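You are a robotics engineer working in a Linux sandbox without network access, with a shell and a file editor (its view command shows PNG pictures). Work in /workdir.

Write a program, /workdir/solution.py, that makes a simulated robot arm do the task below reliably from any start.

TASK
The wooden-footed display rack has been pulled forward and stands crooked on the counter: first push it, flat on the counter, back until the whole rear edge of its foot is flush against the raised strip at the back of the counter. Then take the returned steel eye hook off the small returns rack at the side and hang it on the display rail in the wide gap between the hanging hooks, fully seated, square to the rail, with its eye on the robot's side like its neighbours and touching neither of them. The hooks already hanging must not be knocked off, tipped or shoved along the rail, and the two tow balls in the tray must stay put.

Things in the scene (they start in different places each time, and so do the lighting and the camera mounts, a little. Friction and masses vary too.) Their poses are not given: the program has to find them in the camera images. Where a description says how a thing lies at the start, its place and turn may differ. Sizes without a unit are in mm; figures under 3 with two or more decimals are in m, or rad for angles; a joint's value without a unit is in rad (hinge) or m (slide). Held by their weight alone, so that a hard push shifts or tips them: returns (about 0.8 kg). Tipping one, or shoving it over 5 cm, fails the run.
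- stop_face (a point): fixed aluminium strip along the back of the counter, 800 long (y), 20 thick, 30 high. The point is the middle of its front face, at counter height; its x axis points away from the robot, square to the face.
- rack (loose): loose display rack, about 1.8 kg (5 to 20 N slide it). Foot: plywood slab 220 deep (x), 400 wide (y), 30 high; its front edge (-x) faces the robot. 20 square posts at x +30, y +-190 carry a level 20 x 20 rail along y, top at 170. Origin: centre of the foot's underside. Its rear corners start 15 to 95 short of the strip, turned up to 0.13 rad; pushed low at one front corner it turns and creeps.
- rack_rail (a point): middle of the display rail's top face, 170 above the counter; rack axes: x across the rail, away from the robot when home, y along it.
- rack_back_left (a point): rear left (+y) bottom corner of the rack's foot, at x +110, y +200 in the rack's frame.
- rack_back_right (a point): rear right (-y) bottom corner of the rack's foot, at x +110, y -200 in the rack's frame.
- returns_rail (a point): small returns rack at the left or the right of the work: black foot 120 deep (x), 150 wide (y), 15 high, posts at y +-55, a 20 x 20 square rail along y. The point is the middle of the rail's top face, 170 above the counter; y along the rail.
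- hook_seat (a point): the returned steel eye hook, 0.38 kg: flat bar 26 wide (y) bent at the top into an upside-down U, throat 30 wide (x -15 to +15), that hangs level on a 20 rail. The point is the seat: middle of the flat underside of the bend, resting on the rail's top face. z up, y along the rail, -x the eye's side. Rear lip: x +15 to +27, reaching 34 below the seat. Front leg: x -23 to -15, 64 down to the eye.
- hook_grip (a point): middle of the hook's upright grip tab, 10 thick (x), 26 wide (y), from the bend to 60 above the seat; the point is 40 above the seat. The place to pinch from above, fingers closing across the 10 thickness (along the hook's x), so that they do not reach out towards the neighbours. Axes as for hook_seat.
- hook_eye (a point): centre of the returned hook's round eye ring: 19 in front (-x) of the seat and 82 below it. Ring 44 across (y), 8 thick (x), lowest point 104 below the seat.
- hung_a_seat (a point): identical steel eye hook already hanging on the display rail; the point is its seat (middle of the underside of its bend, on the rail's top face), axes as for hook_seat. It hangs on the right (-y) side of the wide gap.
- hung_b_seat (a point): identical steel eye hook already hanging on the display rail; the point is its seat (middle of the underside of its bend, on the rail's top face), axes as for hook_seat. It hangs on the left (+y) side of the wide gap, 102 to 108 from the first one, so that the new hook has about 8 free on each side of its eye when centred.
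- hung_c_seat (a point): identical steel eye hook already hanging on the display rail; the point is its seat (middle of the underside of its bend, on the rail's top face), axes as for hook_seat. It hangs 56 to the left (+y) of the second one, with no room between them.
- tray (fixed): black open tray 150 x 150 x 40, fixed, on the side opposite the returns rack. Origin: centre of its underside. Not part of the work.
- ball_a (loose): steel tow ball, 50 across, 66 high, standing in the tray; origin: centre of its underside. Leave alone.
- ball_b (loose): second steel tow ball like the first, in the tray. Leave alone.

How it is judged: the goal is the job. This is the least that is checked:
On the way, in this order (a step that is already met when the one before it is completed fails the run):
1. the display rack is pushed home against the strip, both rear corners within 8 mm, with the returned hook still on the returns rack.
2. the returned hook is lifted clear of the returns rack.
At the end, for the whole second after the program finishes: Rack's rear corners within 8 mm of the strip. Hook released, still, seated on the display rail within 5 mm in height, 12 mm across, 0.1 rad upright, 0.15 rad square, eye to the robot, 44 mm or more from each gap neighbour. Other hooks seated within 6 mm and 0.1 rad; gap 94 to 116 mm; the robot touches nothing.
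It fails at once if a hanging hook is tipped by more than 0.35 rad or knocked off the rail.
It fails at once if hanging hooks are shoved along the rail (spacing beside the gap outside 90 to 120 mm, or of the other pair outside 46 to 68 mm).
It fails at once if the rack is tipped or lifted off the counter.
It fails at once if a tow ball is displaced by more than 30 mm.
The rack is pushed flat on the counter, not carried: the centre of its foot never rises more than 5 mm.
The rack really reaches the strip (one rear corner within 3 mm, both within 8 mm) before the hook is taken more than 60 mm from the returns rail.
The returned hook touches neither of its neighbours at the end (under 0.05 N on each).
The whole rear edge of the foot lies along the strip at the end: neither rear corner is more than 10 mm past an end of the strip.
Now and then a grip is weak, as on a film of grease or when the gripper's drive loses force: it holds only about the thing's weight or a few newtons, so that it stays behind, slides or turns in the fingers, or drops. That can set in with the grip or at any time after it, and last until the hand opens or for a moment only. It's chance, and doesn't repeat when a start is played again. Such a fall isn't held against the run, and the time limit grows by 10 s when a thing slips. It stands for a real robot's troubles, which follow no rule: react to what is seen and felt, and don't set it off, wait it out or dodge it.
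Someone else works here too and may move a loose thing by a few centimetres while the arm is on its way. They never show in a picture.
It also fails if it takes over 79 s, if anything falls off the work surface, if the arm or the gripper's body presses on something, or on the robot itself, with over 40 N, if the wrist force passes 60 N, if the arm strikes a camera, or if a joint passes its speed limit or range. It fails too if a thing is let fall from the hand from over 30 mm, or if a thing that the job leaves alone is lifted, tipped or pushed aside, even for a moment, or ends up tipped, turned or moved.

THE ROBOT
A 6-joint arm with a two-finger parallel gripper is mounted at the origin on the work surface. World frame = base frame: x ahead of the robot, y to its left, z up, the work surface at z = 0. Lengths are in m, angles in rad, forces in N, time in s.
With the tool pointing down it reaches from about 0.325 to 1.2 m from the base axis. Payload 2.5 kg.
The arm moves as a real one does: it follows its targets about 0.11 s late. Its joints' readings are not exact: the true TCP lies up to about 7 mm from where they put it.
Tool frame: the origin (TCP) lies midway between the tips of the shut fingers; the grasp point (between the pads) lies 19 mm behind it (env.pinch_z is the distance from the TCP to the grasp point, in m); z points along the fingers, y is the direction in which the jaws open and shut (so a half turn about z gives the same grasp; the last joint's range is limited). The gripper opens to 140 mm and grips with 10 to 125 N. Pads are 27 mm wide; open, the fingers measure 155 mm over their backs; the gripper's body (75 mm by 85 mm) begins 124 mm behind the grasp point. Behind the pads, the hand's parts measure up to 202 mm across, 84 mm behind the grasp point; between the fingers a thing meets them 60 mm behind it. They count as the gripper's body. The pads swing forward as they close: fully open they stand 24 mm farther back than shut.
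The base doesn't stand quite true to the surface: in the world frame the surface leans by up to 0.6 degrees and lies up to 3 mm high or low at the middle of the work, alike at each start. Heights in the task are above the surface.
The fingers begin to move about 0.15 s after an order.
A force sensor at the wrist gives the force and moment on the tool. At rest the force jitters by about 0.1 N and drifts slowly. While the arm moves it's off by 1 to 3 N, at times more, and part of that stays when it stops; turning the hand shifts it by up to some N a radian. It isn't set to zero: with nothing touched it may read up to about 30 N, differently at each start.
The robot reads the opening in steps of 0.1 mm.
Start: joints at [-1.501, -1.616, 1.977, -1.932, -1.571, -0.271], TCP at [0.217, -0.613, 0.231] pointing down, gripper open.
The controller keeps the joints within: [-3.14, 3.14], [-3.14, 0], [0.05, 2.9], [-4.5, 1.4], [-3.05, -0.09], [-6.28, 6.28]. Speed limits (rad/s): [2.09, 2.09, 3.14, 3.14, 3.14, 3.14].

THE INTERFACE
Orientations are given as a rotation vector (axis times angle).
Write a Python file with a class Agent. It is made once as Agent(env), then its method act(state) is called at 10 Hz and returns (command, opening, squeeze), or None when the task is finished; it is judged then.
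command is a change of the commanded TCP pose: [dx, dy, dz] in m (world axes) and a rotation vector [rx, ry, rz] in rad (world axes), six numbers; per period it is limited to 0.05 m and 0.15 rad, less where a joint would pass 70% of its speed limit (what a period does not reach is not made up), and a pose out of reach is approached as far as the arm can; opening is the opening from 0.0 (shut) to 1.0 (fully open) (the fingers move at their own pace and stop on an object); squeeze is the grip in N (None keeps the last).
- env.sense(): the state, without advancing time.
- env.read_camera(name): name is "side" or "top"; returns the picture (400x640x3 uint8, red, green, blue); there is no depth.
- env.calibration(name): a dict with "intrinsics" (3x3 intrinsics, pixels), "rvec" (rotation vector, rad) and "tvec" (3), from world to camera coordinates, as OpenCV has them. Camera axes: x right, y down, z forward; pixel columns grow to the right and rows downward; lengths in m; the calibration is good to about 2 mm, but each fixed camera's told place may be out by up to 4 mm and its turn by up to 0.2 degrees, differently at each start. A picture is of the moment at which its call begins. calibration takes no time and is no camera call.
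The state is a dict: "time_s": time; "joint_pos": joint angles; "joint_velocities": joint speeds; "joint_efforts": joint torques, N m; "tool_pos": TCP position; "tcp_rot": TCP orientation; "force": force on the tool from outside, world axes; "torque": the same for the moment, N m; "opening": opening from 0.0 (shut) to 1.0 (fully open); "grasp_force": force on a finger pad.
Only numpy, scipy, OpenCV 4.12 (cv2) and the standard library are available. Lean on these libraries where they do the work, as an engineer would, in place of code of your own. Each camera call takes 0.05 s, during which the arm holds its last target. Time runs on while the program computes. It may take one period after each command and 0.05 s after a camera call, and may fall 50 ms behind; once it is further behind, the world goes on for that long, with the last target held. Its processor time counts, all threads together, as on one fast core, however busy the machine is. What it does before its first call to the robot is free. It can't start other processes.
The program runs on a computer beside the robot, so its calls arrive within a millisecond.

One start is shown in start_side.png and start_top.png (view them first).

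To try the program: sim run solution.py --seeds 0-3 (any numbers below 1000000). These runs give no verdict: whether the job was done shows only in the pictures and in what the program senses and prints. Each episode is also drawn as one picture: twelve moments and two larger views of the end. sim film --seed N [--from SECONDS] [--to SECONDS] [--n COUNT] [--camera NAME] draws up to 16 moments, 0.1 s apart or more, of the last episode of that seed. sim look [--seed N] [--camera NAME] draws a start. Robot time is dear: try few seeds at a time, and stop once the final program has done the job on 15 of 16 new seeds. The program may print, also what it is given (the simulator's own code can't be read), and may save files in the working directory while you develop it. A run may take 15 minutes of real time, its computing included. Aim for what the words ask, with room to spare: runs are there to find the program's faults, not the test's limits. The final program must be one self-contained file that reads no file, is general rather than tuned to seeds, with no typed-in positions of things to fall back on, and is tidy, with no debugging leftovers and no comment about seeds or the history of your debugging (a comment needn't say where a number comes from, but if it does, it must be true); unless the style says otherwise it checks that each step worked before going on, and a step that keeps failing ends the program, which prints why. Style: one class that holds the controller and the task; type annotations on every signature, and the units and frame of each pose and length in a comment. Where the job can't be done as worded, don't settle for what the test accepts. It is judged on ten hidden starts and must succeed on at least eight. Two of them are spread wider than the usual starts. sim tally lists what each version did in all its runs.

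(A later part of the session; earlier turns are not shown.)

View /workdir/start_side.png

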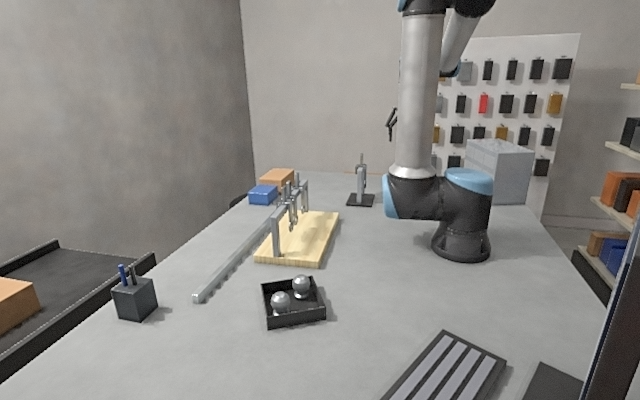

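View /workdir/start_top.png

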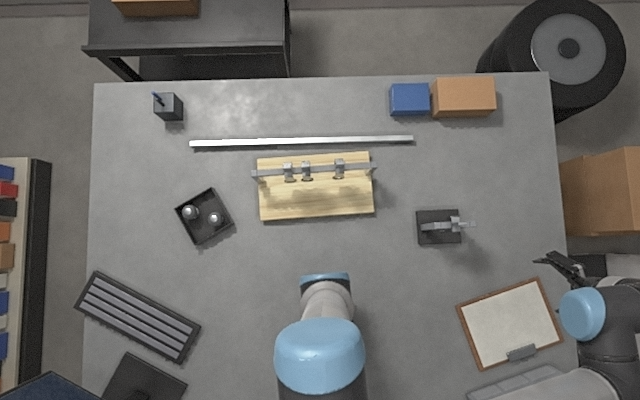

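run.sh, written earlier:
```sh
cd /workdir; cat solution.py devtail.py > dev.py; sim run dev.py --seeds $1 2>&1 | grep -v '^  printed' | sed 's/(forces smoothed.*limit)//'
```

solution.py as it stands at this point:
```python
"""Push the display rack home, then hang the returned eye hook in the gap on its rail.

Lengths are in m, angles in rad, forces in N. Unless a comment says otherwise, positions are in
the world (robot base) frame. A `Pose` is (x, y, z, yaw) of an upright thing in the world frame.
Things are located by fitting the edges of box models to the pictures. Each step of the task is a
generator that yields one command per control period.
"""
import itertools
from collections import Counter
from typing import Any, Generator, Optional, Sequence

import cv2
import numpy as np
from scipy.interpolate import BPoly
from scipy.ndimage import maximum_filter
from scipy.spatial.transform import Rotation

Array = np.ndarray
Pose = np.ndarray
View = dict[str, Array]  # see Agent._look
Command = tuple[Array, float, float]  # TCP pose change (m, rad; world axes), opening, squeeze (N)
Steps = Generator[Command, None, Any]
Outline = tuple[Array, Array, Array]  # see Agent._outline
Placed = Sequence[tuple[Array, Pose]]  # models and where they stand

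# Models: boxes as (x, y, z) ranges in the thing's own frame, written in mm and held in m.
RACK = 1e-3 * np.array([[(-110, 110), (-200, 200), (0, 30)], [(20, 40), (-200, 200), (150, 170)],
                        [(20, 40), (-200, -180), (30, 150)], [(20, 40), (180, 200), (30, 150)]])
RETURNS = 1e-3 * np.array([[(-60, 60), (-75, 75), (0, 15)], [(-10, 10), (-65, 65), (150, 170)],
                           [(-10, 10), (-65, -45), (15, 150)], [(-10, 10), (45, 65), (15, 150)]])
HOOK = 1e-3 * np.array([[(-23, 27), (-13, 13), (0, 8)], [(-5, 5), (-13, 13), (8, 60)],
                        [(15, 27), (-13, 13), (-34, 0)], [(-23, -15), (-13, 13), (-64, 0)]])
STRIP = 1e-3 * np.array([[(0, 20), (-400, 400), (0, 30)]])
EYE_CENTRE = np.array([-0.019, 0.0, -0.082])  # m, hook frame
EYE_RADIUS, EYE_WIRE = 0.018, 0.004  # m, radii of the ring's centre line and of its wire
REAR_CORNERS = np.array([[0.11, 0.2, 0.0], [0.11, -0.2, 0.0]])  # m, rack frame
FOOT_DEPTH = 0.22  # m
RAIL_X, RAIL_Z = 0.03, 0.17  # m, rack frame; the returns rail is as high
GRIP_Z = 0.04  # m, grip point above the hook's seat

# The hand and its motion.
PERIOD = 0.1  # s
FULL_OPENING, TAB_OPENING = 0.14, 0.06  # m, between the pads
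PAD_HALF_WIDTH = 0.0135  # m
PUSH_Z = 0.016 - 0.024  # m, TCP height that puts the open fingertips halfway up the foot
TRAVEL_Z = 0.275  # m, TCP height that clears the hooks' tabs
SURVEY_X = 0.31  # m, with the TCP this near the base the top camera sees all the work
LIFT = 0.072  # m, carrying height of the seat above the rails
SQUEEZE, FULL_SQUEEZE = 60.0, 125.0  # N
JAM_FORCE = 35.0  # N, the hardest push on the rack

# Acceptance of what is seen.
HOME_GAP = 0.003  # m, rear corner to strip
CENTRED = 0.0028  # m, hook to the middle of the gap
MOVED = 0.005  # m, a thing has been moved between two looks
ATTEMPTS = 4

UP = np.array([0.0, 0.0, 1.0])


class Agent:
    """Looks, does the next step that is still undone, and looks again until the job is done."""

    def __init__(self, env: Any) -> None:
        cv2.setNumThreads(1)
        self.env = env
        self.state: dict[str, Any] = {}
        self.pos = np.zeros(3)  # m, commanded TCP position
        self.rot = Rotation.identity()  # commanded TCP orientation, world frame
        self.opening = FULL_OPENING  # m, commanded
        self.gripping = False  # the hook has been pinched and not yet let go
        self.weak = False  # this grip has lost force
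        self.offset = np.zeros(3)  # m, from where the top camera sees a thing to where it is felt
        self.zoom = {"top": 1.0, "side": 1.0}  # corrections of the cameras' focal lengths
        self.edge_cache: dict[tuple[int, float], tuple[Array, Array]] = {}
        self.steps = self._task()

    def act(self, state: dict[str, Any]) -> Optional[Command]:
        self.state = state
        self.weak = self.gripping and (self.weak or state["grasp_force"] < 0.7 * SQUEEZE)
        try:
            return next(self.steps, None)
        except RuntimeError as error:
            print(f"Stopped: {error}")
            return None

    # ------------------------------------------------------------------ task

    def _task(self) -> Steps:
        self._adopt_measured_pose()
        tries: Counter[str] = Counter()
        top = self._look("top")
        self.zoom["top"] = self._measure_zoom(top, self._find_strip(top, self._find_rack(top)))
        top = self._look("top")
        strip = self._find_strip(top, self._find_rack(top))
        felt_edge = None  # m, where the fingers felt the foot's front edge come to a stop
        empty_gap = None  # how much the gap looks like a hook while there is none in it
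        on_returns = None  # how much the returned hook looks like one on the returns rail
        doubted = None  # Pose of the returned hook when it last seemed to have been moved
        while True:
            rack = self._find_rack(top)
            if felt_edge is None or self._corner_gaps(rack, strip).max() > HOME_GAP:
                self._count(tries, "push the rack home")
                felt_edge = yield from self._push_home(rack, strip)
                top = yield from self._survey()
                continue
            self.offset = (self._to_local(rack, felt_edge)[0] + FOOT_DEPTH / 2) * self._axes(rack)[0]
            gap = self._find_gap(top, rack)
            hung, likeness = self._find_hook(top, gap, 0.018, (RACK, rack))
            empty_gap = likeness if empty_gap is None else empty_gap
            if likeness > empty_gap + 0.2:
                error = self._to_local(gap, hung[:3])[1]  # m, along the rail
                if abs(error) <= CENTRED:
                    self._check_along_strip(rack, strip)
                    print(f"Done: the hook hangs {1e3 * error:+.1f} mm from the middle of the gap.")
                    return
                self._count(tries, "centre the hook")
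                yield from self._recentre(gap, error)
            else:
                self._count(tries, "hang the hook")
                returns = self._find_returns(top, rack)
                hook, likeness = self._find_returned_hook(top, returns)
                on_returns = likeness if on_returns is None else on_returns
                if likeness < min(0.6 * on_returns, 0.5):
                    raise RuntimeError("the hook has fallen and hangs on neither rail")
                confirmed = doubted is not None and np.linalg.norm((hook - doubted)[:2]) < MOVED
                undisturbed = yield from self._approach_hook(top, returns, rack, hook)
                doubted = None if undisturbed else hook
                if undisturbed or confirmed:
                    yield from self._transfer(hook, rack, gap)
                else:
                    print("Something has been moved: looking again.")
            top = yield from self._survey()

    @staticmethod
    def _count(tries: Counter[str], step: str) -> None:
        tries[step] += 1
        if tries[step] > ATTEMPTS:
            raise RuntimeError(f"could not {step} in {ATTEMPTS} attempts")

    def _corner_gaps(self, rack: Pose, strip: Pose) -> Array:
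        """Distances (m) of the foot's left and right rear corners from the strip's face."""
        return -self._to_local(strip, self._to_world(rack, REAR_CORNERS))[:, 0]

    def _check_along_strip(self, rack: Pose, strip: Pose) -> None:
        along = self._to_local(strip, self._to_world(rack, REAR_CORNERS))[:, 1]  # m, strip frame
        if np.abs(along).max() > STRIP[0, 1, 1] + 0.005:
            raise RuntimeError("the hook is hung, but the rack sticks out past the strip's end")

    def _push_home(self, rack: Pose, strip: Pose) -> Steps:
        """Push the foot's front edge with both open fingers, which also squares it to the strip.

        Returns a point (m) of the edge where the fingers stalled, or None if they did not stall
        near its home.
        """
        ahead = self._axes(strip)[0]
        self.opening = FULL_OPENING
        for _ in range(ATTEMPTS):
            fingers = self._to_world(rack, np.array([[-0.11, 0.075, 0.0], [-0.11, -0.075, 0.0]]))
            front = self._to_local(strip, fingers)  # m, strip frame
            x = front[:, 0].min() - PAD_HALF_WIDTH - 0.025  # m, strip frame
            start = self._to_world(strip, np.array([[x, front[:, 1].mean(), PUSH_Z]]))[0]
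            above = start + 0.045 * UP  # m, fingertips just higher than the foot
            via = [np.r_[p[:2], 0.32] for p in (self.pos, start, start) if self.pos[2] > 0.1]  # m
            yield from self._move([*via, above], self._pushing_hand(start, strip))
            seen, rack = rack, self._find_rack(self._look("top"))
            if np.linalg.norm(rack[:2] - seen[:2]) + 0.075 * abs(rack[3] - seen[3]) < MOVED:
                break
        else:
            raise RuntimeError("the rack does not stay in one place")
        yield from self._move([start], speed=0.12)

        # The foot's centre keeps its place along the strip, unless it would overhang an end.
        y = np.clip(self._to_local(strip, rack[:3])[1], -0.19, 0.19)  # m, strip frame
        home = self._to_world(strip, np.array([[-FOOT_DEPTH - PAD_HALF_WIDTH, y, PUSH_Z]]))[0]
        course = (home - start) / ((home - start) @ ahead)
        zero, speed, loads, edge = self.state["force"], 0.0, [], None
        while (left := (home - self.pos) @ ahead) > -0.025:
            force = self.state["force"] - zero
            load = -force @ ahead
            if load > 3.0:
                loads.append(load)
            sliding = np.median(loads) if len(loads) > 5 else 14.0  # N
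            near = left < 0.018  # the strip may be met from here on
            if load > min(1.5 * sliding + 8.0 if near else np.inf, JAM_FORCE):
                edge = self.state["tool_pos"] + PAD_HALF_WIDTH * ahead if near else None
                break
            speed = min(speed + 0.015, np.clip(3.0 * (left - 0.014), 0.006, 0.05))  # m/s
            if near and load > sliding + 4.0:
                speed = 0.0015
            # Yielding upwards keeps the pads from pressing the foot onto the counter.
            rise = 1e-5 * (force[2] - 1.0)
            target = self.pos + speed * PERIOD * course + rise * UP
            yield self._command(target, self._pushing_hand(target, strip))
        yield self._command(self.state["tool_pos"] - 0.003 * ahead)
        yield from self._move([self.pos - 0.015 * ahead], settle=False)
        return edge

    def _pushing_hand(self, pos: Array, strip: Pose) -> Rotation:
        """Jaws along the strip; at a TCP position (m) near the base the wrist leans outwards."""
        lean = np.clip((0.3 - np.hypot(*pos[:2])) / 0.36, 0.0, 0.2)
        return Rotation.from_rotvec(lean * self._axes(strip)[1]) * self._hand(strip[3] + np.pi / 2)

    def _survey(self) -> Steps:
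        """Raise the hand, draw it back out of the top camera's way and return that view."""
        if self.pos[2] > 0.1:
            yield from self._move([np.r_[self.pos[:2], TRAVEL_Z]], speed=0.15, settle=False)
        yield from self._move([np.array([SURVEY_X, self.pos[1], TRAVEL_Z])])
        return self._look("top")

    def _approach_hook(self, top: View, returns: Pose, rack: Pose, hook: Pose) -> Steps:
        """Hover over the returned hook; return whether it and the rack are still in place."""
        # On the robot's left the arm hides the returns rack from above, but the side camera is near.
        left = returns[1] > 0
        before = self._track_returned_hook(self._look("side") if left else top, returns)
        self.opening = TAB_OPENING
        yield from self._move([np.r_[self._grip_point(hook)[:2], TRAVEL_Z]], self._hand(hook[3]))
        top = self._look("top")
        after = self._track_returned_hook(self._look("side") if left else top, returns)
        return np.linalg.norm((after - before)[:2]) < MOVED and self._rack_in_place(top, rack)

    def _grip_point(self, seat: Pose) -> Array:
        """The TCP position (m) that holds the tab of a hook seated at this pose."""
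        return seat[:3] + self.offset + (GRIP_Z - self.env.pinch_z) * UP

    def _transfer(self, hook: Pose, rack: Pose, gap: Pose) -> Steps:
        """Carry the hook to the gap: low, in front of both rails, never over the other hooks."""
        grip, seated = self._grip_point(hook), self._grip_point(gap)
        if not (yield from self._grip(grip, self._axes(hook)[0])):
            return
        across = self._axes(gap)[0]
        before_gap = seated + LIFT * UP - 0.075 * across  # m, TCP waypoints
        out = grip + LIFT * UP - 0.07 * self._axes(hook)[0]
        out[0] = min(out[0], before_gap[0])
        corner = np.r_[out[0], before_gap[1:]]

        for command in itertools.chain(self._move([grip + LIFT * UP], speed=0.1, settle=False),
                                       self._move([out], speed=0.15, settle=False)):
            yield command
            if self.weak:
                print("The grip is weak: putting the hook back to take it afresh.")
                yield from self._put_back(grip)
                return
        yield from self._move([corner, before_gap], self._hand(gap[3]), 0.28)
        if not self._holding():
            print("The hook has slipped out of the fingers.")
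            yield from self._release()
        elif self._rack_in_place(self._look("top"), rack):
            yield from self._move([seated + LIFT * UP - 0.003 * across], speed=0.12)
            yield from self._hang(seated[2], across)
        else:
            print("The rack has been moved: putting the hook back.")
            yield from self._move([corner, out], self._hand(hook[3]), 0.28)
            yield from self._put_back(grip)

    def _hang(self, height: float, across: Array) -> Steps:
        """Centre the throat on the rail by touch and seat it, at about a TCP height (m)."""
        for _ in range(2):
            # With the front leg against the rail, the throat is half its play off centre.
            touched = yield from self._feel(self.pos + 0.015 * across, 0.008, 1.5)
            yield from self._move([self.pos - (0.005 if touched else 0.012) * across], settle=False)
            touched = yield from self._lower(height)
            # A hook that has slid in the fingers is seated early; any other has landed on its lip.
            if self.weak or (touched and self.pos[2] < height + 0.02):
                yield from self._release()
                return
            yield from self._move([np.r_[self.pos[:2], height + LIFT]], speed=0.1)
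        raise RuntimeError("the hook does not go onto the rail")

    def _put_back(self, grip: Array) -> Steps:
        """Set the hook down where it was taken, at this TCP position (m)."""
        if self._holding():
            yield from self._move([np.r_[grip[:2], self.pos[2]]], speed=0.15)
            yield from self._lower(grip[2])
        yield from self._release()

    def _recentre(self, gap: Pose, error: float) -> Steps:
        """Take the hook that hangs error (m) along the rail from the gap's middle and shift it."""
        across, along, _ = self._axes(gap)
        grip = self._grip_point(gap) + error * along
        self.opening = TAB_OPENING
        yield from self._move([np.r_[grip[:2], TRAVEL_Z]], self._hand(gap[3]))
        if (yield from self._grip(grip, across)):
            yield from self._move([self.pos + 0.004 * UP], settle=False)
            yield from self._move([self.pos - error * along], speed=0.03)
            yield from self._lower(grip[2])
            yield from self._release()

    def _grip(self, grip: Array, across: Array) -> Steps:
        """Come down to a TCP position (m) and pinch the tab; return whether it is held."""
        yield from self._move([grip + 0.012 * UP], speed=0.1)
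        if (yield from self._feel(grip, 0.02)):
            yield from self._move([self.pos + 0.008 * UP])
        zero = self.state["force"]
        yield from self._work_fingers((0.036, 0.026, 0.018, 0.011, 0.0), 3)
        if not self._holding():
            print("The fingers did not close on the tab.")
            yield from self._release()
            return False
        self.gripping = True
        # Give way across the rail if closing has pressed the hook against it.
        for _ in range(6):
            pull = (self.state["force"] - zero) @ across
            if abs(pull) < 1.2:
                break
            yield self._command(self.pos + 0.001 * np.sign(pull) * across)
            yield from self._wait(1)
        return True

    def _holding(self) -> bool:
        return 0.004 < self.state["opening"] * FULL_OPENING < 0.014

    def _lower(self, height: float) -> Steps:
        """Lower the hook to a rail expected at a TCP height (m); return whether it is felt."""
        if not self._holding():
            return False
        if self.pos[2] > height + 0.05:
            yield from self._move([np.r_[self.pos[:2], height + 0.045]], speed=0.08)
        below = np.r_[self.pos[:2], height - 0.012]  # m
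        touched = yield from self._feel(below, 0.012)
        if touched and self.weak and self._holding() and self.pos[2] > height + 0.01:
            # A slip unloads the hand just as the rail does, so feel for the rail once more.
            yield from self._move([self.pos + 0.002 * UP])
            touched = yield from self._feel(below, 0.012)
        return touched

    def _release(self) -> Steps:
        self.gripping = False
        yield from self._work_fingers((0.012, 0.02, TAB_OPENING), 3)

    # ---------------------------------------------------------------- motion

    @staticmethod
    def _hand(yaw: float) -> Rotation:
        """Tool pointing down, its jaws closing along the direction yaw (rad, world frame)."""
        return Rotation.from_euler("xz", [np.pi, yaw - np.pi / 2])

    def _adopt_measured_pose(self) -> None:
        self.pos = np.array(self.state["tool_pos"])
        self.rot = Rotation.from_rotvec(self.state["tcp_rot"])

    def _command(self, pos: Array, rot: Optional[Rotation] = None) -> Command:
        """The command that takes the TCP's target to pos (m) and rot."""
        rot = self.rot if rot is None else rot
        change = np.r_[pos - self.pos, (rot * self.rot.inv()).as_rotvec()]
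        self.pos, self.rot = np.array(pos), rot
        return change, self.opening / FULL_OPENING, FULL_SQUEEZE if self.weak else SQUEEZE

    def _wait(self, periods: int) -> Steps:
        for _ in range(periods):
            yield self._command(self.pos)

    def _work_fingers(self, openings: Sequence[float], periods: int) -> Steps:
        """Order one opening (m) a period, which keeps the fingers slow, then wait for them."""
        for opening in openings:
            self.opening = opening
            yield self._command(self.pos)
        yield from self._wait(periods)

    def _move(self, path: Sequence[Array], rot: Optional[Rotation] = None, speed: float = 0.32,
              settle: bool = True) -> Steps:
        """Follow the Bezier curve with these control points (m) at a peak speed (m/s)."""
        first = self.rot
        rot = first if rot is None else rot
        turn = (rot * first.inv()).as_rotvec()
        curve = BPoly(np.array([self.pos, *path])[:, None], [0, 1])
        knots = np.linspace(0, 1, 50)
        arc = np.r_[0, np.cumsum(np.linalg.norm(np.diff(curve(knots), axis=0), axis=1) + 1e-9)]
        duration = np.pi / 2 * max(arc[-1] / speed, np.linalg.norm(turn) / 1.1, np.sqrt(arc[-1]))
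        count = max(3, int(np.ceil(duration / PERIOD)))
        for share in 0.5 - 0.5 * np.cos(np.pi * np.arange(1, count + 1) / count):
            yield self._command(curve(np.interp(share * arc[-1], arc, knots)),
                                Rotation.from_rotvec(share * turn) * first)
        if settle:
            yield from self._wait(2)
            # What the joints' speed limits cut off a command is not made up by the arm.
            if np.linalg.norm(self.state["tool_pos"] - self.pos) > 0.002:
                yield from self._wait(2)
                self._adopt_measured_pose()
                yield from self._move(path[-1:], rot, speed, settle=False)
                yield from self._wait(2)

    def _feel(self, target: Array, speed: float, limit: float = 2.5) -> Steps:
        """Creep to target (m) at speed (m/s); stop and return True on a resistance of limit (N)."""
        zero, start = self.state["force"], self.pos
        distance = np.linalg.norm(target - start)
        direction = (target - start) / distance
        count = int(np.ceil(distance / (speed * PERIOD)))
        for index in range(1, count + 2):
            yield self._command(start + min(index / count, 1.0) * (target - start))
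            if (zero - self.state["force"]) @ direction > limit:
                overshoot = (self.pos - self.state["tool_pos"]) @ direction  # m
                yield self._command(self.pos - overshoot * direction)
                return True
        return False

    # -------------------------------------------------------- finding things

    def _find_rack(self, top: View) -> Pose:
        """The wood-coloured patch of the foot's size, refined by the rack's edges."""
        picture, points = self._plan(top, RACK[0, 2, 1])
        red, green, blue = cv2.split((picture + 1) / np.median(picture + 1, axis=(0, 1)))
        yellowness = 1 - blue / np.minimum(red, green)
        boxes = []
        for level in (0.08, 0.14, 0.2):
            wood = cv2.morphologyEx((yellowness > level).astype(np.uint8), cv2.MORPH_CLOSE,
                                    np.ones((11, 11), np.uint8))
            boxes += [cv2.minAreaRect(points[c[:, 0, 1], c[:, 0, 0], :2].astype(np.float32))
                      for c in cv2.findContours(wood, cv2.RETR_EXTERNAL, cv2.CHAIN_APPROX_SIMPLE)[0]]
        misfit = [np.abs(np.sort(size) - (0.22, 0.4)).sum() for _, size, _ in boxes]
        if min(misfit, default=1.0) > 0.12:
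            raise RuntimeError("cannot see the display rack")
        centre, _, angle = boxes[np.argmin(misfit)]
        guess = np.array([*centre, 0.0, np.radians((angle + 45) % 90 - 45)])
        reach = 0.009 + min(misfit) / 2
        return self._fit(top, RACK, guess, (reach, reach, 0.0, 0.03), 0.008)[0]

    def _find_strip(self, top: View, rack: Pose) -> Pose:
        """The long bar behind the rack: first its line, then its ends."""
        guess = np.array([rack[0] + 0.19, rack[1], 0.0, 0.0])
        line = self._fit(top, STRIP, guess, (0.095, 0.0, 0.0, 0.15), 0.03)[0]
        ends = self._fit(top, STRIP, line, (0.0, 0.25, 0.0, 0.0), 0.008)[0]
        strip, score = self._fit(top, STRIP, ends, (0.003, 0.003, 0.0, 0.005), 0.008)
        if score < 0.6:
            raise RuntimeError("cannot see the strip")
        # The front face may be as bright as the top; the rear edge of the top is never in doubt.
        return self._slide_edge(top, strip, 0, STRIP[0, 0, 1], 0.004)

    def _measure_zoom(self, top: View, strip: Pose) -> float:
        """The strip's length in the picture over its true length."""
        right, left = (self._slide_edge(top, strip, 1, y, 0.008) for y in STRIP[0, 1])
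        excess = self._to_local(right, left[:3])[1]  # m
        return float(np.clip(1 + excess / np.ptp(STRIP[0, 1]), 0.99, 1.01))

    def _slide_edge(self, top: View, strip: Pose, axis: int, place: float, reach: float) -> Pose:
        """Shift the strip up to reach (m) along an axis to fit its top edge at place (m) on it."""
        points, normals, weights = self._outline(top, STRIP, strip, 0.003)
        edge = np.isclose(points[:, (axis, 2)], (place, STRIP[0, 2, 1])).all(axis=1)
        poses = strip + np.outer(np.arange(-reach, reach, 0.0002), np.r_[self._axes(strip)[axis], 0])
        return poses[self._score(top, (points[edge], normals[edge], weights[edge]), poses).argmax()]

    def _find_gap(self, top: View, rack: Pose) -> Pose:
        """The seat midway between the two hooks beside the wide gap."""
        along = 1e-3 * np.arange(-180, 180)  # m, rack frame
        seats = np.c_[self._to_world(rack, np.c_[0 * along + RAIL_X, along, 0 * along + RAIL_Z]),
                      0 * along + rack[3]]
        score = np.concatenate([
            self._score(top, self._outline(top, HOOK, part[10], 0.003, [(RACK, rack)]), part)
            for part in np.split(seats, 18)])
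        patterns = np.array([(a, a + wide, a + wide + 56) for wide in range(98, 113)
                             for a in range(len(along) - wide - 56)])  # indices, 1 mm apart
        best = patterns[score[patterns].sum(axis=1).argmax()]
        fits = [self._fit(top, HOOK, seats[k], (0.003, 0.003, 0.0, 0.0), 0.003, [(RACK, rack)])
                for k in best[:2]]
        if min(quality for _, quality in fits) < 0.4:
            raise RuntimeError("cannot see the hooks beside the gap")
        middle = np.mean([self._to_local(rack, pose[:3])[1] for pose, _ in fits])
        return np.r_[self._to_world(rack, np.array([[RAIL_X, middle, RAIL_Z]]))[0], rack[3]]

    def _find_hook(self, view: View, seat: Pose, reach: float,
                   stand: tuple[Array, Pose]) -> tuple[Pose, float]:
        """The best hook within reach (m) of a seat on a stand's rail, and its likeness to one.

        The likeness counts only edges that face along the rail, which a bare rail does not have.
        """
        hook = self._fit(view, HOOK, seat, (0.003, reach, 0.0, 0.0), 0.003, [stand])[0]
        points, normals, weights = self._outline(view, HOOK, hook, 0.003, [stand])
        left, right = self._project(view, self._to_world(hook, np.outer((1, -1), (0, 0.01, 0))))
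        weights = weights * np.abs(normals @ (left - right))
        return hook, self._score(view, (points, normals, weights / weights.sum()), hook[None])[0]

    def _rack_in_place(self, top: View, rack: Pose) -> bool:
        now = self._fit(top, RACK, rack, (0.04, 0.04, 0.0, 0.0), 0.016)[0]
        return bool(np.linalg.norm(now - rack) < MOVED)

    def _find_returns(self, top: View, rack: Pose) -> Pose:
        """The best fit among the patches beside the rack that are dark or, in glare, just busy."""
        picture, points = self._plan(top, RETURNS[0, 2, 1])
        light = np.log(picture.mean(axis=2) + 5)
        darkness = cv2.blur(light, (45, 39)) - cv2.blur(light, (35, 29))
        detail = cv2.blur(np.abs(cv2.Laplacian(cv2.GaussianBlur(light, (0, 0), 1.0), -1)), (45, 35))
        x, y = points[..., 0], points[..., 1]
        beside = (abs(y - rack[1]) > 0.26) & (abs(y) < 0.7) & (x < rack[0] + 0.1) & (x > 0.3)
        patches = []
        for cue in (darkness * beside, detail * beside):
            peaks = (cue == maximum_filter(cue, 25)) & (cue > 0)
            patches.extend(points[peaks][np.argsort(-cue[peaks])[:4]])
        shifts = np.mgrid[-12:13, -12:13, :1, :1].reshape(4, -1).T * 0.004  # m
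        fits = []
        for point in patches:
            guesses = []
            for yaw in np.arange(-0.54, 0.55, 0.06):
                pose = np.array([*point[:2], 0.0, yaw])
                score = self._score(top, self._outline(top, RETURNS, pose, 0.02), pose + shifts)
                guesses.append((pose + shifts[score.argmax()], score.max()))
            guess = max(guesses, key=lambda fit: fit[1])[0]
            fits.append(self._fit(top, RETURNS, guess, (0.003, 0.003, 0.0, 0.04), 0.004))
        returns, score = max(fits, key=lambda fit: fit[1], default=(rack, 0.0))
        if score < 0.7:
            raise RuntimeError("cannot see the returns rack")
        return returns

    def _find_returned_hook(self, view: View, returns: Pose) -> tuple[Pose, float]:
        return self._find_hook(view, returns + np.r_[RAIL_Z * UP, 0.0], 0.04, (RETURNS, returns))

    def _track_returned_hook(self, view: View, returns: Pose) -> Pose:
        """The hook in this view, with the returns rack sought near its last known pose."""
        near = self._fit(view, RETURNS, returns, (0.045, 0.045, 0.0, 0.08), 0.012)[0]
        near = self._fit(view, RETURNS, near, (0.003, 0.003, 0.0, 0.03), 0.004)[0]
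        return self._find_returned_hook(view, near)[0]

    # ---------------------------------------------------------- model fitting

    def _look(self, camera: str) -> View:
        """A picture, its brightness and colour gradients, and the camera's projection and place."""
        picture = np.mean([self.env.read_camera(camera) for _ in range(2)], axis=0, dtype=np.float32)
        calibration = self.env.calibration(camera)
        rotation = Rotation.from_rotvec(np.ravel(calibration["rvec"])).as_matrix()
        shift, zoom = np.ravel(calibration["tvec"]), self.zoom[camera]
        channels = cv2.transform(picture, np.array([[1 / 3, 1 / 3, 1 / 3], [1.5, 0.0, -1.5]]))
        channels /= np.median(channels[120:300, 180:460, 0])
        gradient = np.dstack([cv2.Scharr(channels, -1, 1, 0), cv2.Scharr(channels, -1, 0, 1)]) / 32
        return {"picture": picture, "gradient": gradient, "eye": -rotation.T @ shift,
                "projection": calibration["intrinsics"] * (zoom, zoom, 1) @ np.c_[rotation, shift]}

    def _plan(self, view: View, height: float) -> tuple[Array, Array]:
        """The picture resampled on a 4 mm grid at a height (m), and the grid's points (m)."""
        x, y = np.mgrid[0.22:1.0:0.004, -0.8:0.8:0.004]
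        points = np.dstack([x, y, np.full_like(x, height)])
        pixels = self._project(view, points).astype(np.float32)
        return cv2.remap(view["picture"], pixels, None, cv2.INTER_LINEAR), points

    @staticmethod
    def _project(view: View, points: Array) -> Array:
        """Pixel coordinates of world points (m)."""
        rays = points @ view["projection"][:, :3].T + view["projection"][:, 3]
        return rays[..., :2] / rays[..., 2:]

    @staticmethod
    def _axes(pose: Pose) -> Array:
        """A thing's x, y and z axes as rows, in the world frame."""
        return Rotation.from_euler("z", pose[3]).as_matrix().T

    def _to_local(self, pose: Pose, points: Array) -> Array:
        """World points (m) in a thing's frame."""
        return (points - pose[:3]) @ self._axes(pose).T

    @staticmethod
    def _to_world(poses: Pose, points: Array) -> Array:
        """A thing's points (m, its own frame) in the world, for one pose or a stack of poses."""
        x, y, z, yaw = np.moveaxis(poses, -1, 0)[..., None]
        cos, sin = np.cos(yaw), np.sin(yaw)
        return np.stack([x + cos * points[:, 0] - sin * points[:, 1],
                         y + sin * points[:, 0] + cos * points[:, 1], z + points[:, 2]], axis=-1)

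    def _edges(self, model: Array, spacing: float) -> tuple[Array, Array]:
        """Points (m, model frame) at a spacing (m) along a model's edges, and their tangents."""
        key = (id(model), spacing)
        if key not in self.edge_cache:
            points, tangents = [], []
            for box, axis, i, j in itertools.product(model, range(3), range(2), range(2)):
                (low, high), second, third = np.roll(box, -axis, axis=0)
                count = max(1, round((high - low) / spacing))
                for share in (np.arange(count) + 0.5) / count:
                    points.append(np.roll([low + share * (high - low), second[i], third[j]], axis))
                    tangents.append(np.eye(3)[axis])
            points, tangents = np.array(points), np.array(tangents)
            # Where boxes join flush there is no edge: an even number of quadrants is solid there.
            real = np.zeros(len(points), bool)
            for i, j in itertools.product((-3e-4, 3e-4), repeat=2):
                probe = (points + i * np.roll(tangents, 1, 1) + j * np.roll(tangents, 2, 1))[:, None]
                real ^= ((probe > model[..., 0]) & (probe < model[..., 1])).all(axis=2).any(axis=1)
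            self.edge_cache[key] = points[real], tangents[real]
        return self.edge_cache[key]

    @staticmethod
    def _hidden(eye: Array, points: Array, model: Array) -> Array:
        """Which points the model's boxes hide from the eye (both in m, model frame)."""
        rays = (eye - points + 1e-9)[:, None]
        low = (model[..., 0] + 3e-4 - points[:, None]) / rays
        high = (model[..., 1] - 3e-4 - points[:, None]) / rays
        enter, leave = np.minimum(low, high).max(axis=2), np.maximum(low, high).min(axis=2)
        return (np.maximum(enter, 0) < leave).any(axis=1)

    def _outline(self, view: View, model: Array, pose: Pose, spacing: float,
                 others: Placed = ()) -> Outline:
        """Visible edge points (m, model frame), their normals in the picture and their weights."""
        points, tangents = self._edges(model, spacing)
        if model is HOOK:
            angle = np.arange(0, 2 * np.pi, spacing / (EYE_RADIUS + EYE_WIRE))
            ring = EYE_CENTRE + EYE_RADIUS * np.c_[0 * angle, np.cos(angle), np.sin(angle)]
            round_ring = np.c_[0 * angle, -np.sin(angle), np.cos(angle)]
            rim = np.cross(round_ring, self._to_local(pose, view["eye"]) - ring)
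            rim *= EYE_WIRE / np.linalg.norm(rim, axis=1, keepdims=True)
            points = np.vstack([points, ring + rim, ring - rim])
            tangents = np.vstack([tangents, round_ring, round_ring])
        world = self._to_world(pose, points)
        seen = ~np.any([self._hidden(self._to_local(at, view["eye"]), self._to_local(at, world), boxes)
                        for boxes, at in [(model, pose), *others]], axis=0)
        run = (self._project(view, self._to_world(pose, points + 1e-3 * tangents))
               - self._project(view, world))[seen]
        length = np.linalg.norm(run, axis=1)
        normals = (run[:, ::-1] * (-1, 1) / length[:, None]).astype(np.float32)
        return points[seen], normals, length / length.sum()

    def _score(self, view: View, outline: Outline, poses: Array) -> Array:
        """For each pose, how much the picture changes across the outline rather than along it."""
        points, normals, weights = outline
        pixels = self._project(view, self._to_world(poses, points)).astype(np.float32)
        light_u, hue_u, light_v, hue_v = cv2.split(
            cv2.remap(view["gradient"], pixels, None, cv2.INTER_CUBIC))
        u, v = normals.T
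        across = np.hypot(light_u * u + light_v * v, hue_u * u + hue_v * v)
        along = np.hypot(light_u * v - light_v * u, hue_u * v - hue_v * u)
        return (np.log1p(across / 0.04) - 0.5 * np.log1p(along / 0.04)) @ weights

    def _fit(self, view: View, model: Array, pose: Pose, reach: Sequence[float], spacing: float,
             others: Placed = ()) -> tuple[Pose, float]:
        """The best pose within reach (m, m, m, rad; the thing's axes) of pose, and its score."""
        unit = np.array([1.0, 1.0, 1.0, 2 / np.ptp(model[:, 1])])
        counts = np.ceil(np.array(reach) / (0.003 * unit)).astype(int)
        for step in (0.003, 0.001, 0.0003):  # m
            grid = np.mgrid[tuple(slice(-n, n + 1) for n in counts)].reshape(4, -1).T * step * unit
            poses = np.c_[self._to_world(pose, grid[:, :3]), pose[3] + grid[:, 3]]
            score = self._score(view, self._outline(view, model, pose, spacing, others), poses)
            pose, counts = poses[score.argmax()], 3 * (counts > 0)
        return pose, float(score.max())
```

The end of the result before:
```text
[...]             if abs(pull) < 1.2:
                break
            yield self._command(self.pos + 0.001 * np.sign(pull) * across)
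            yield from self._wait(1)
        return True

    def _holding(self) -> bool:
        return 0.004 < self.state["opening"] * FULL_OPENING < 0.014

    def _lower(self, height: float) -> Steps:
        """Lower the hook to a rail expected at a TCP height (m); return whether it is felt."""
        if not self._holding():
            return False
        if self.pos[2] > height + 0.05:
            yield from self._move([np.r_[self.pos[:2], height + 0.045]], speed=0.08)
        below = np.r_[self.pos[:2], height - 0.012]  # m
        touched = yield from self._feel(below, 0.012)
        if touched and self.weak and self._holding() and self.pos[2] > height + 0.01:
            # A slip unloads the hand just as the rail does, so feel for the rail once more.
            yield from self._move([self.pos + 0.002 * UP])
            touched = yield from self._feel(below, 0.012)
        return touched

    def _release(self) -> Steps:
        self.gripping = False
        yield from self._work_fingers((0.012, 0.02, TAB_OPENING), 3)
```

```bash
cd /workdir; python3 - <<'E'
s=open('solution.py').read()
def rep(a,b):
    global s
    assert s.count(a)==1,a
    s=s.replace(a,b)
rep('''        self.offset = np.zeros''','''        self.set_down = False  # the hook was last let go from a firm grip, so it hangs square
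        self.offset = np.zeros''')
rep('''        self.gripping = False
        yield from''','''        self.set_down = self.gripping and not self.weak
        self.gripping = False
        yield from''')
rep("if abs(error) <= CENTRED:","if abs(error) <= CENTRED and self.set_down:")
rep('''            if felt_edge is None or self._corner_gaps(rack, strip).max() > HOME_GAP:
''','''            # A slight gap that outlasts two stalled pushes is the camera's error.
            allowed = HOME_GAP + (0.002 if tries["push the rack home"] > 1 else 0.0)  # m
            if felt_edge is None or self._corner_gaps(rack, strip).max() > allowed:
''')
rep('''            self.offset = (self._to_local(rack, felt_edge)[0] + FOOT_DEPTH / 2) * self._axes(rack)[0]
''','''            beyond = self._to_local(rack, felt_edge)[0] + FOOT_DEPTH / 2  # m, felt less seen
            self.offset = beyond * self._axes(rack)[0]
''')
rep("# On the robot's left the arm hides the returns rack from above, but the side camera is near.","# On the left the arm hides the returns rack from above, but the side camera is near.")
rep('''        """The best hook within''','''        """The best hook within''')
rep('''        picture = np.mean([self.env.read_camera(camera) for _ in range(2)], axis=0, dtype=np.float32)
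''','''        frames = [self.env.read_camera(camera) for _ in range(2)]
        picture = np.mean(frames, axis=0, dtype=np.float32)
''')
rep('''                probe = (points + i * np.roll(tangents, 1, 1) + j * np.roll(tangents, 2, 1))[:, None]
''','''                aside = i * np.roll(tangents, 1, 1) + j * np.roll(tangents, 2, 1)
                probe = (points + aside)[:, None]
''')
rep('''        seen = ~np.any([self._hidden(self._to_local(at, view["eye"]), self._to_local(at, world), boxes)
                        for boxes, at in [(model, pose), *others]], axis=0)
''','''        seen = np.ones(len(points), bool)
        for boxes, at in [(model, pose), *others]:
            seen &= ~self._hidden(self._to_local(at, view["eye"]), self._to_local(at, world), boxes)
''')
rep('''            boxes += [cv2.minAreaRect(points[c[:, 0, 1], c[:, 0, 0], :2].astype(np.float32))
                      for c in cv2.findContours(wood, cv2.RETR_EXTERNAL, cv2.CHAIN_APPROX_SIMPLE)[0]]
''','''            contours = cv2.findContours(wood, cv2.RETR_EXTERNAL, cv2.CHAIN_APPROX_SIMPLE)[0]
            boxes += [cv2.minAreaRect(points[c[:, 0, 1], c[:, 0, 0], :2].astype(np.float32))
                      for c in contours]
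''')
rep('''        poses = strip + np.outer(np.arange(-reach, reach, 0.0002), np.r_[self._axes(strip)[axis], 0])
''','''        shifts = np.arange(-reach, reach, 0.0002)  # m
        poses = strip + np.outer(shifts, np.r_[self._axes(strip)[axis], 0.0])
''')
open('solution.py','w').write(s)
E
awk 'length>100{print FNR": "length}' solution.py; sim run solution.py --seeds 200-207 | grep -v '^  printed' | sed 's/(forces smoothed.*limit)//'
```

```text
seed 200: ran (38.97 s, 1.77 s of it while the program computed)
  peaks : {'wrist_N': 29.23, 'joint_speed': 0.5}
    Done: the hook hangs -0.3 mm from the middle of the gap.
seed 201: ran (37.85 s, 1.85 s of it while the program computed)
  peaks : {'wrist_N': 36.31, 'joint_speed': 0.56}
    Done: the hook hangs +2.7 mm from the middle of the gap.
seed 202: ran (35.62 s, 1.82 s of it while the program computed)
  peaks : {'wrist_N': 26.5, 'joint_speed': 0.31}
    Done: the hook hangs -2.7 mm from the middle of the gap.
seed 203: ran (38.82 s, 1.72 s of it while the program computed)
  peaks : {'wrist_N': 24.38, 'joint_speed': 0.49}
    Done: the hook hangs +1.3 mm from the middle of the gap.
seed 204: ran (37.23 s, 1.82 s of it while the program computed)
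  peaks : {'wrist_N': 29.84, 'joint_speed': 0.56}
    Done: the hook hangs +2.4 mm from the middle of the gap.
seed 205: ran (36.73 s, 1.72 s of it while the program computed)
  peaks : {'wrist_N': 33.24, 'joint_speed': 0.54}
    Done: the hook hangs +0.7 mm from the middle of the gap.
seed 206: ran (38.84 s, 1.74 s of it while the program computed)
  peaks : {'wrist_N': 23.63, 'joint_speed': 0.5}
    Done: the hook hangs +2.3 mm from the middle of the gap.
seed 207: ran (38.83 s, 1.72 s of it while the program computed)
  peaks : {'wrist_N': 29.44, 'joint_speed': 0.51}
    Done: the hook hangs +0.7 mm from the middle of the gap.
seed 200 drawn, picture: /workdir/pics/film_63_200.png
seed 201 drawn, picture: /workdir/pics/film_63_201.png
seed 202 drawn, picture: /workdir/pics/film_63_202.png
seed 203 drawn, picture: /workdir/pics/film_63_203.png
seed 204 drawn, picture: /workdir/pics/film_63_204.png
seed 205 drawn, picture: /workdir/pics/film_63_205.png
seed 206 drawn, picture: /workdir/pics/film_63_206.png
seed 207 drawn, picture: /workdir/pics/film_63_207.png
8 run
```

```bash
cd /workdir; sim run solution.py --seeds 208-215 | grep -v '^  printed' | sed 's/(forces smoothed.*limit)//'
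python3 - <<'E'
import cv2,glob,numpy as np
o=[]
for s in range(200,216):
    im=cv2.imread(sorted(glob.glob(f'/workdir/pics/film_*_{s}.png'))[-1]); c=cv2.resize(im[800:990,130:480],None,fx=1.85,fy=1.85,interpolation=cv2.INTER_CUBIC); cv2.putText(c,str(s),(5,20),0,.7,(0,255,255),2); o.append(c)
o+=[o[0]*0]*2
cv2.imwrite('/workdir/a.png',np.vstack([np.hstack(o[i:i+3]) for i in range(0,18,3)]))
E
```

View /workdir/a.png

```text
seed 208: ran (38.83 s, 1.82 s of it while the program computed)
  peaks : {'wrist_N': 33.8, 'joint_speed': 0.47}
    Done: the hook hangs +1.6 mm from the middle of the gap.
seed 209: ran (37.03 s, 1.63 s of it while the program computed)
  peaks : {'wrist_N': 28.81, 'joint_speed': 0.37}
    Done: the hook hangs -0.7 mm from the middle of the gap.
seed 210: ran (35.64 s, 1.74 s of it while the program computed)
  peaks : {'wrist_N': 26.3, 'joint_speed': 0.32}
    Done: the hook hangs -1.3 mm from the middle of the gap.
seed 211: ran (38.45 s, 1.75 s of it while the program computed)
  peaks : {'wrist_N': 28.47, 'joint_speed': 0.58}
    Done: the hook hangs +2.0 mm from the middle of the gap.
seed 212: ran (36.71 s, 1.71 s of it while the program computed)
  peaks : {'wrist_N': 23.73, 'joint_speed': 0.6}
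    Done: the hook hangs +0.6 mm from the middle of the gap.
seed 213: ran (39.35 s, 1.75 s of it while the program computed)
  peaks : {'wrist_N': 25.08, 'joint_speed': 0.57}
    Done: the hook hangs +0.7 mm from the middle of the gap.
seed 214: ran (37.38 s, 1.77 s of it while the program computed)
  peaks : {'wrist_N': 26.28, 'joint_speed': 0.39}
    Done: the hook hangs -0.7 mm from the middle of the gap.
seed 215: ran (37.65 s, 1.75 s of it while the program computed)
  peaks : {'wrist_N': 32.71, 'joint_speed': 0.38}
    Done: the hook hangs -1.7 mm from the middle of the gap.
seed 208 drawn, picture: /workdir/pics/film_71_208.png
seed 209 drawn, picture: /workdir/pics/film_71_209.png
seed 210 drawn, picture: /workdir/pics/film_71_210.png
seed 211 drawn, picture: /workdir/pics/film_71_211.png
seed 212 drawn, picture: /workdir/pics/film_71_212.png
seed 213 drawn, picture: /workdir/pics/film_71_213.png
seed 214 drawn, picture: /workdir/pics/film_71_214.png
seed 215 drawn, picture: /workdir/pics/film_71_215.png
8 run
```

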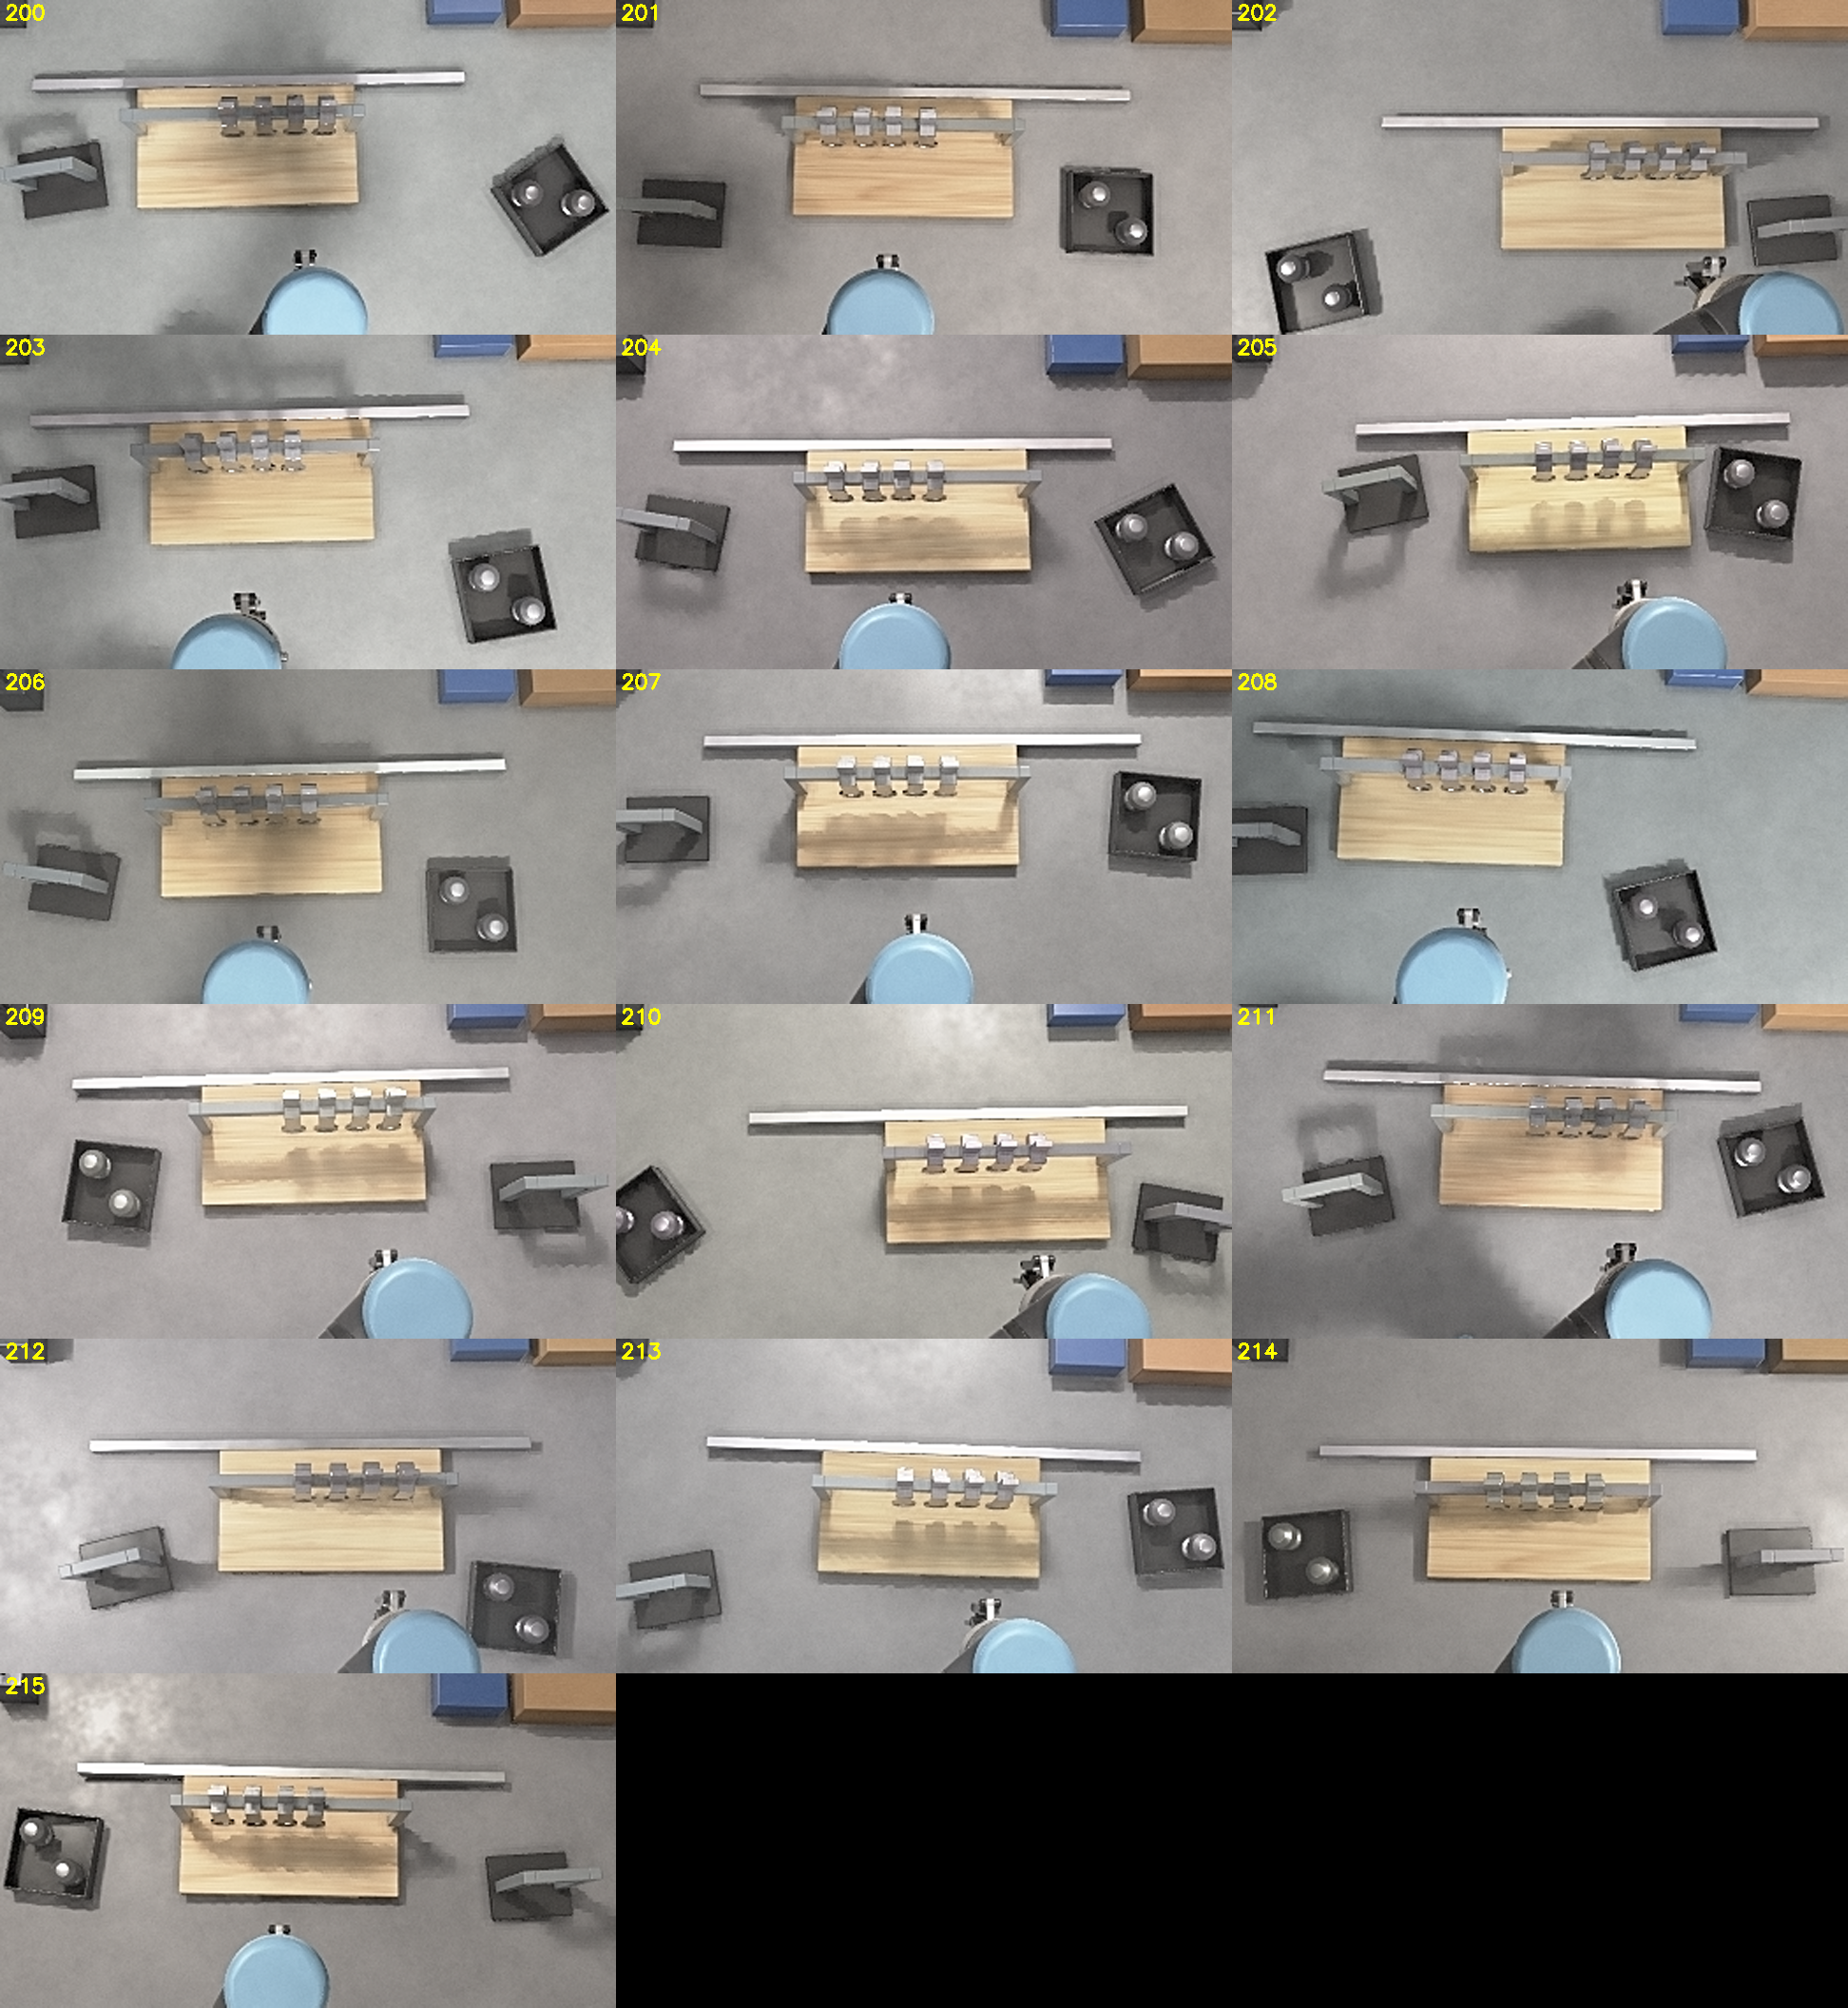

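```bash
cd /workdir; sim tally; grep -nE 'open\(|pickle|seed|^class ' solution.py; mkdir -p dev && mv a?.py an.py v*.py exp.py probe.py f?.py dev*.py run.sh a.png c.png s.png t.png data dev/; ls
```

```text
version 1, probe.py: 8 runs, on seeds 0-7; peak wrist force 0 N, highest fall 0 mm, largest shift of a thing to be left alone 0 mm
version 2, exp.py: 2 runs, on seeds 1,7; peak wrist force 67 N, highest fall 0 mm, largest shift of a thing to be left alone 0 mm
version 3, exp.py: 1 runs, on seeds 7; peak wrist force 43 N, highest fall 0 mm, largest shift of a thing to be left alone 0 mm
version 4, dev.py: 4 runs, on seeds 0-3; peak wrist force 50 N, highest fall 0 mm, largest shift of a thing to be left alone 0 mm
version 5, dev.py: 6 runs, on seeds 4-9; peak wrist force 31 N, highest fall 0 mm, largest shift of a thing to be left alone 0 mm
version 6, dev.py: 8 runs, on seeds 10-17; peak wrist force 33 N, highest fall 0 mm, largest shift of a thing to be left alone 0 mm
version 7, probe.py: 24 runs, on seeds 100-123; peak wrist force 0 N, highest fall 0 mm, largest shift of a thing to be left alone 0 mm
version 8, dev1.py: 1 runs, on seeds 18; peak wrist force 28 N, highest fall 0 mm, largest shift of a thing to be left alone 0 mm
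version 9, dev2.py: 1 runs, on seeds 2; peak wrist force 35 N, highest fall 0 mm, largest shift of a thing to be left alone 0 mm
version 10, solution.py as it stands: 16 runs, on seeds 200-215; peak wrist force 36 N, highest fall 0 mm, largest shift of a thing to be left alone 0 mm
61:class Agent:
dev
pics
solution.py
start_side.png
start_top.png
mv: cannot stat 'an.py': No such file or directory
```

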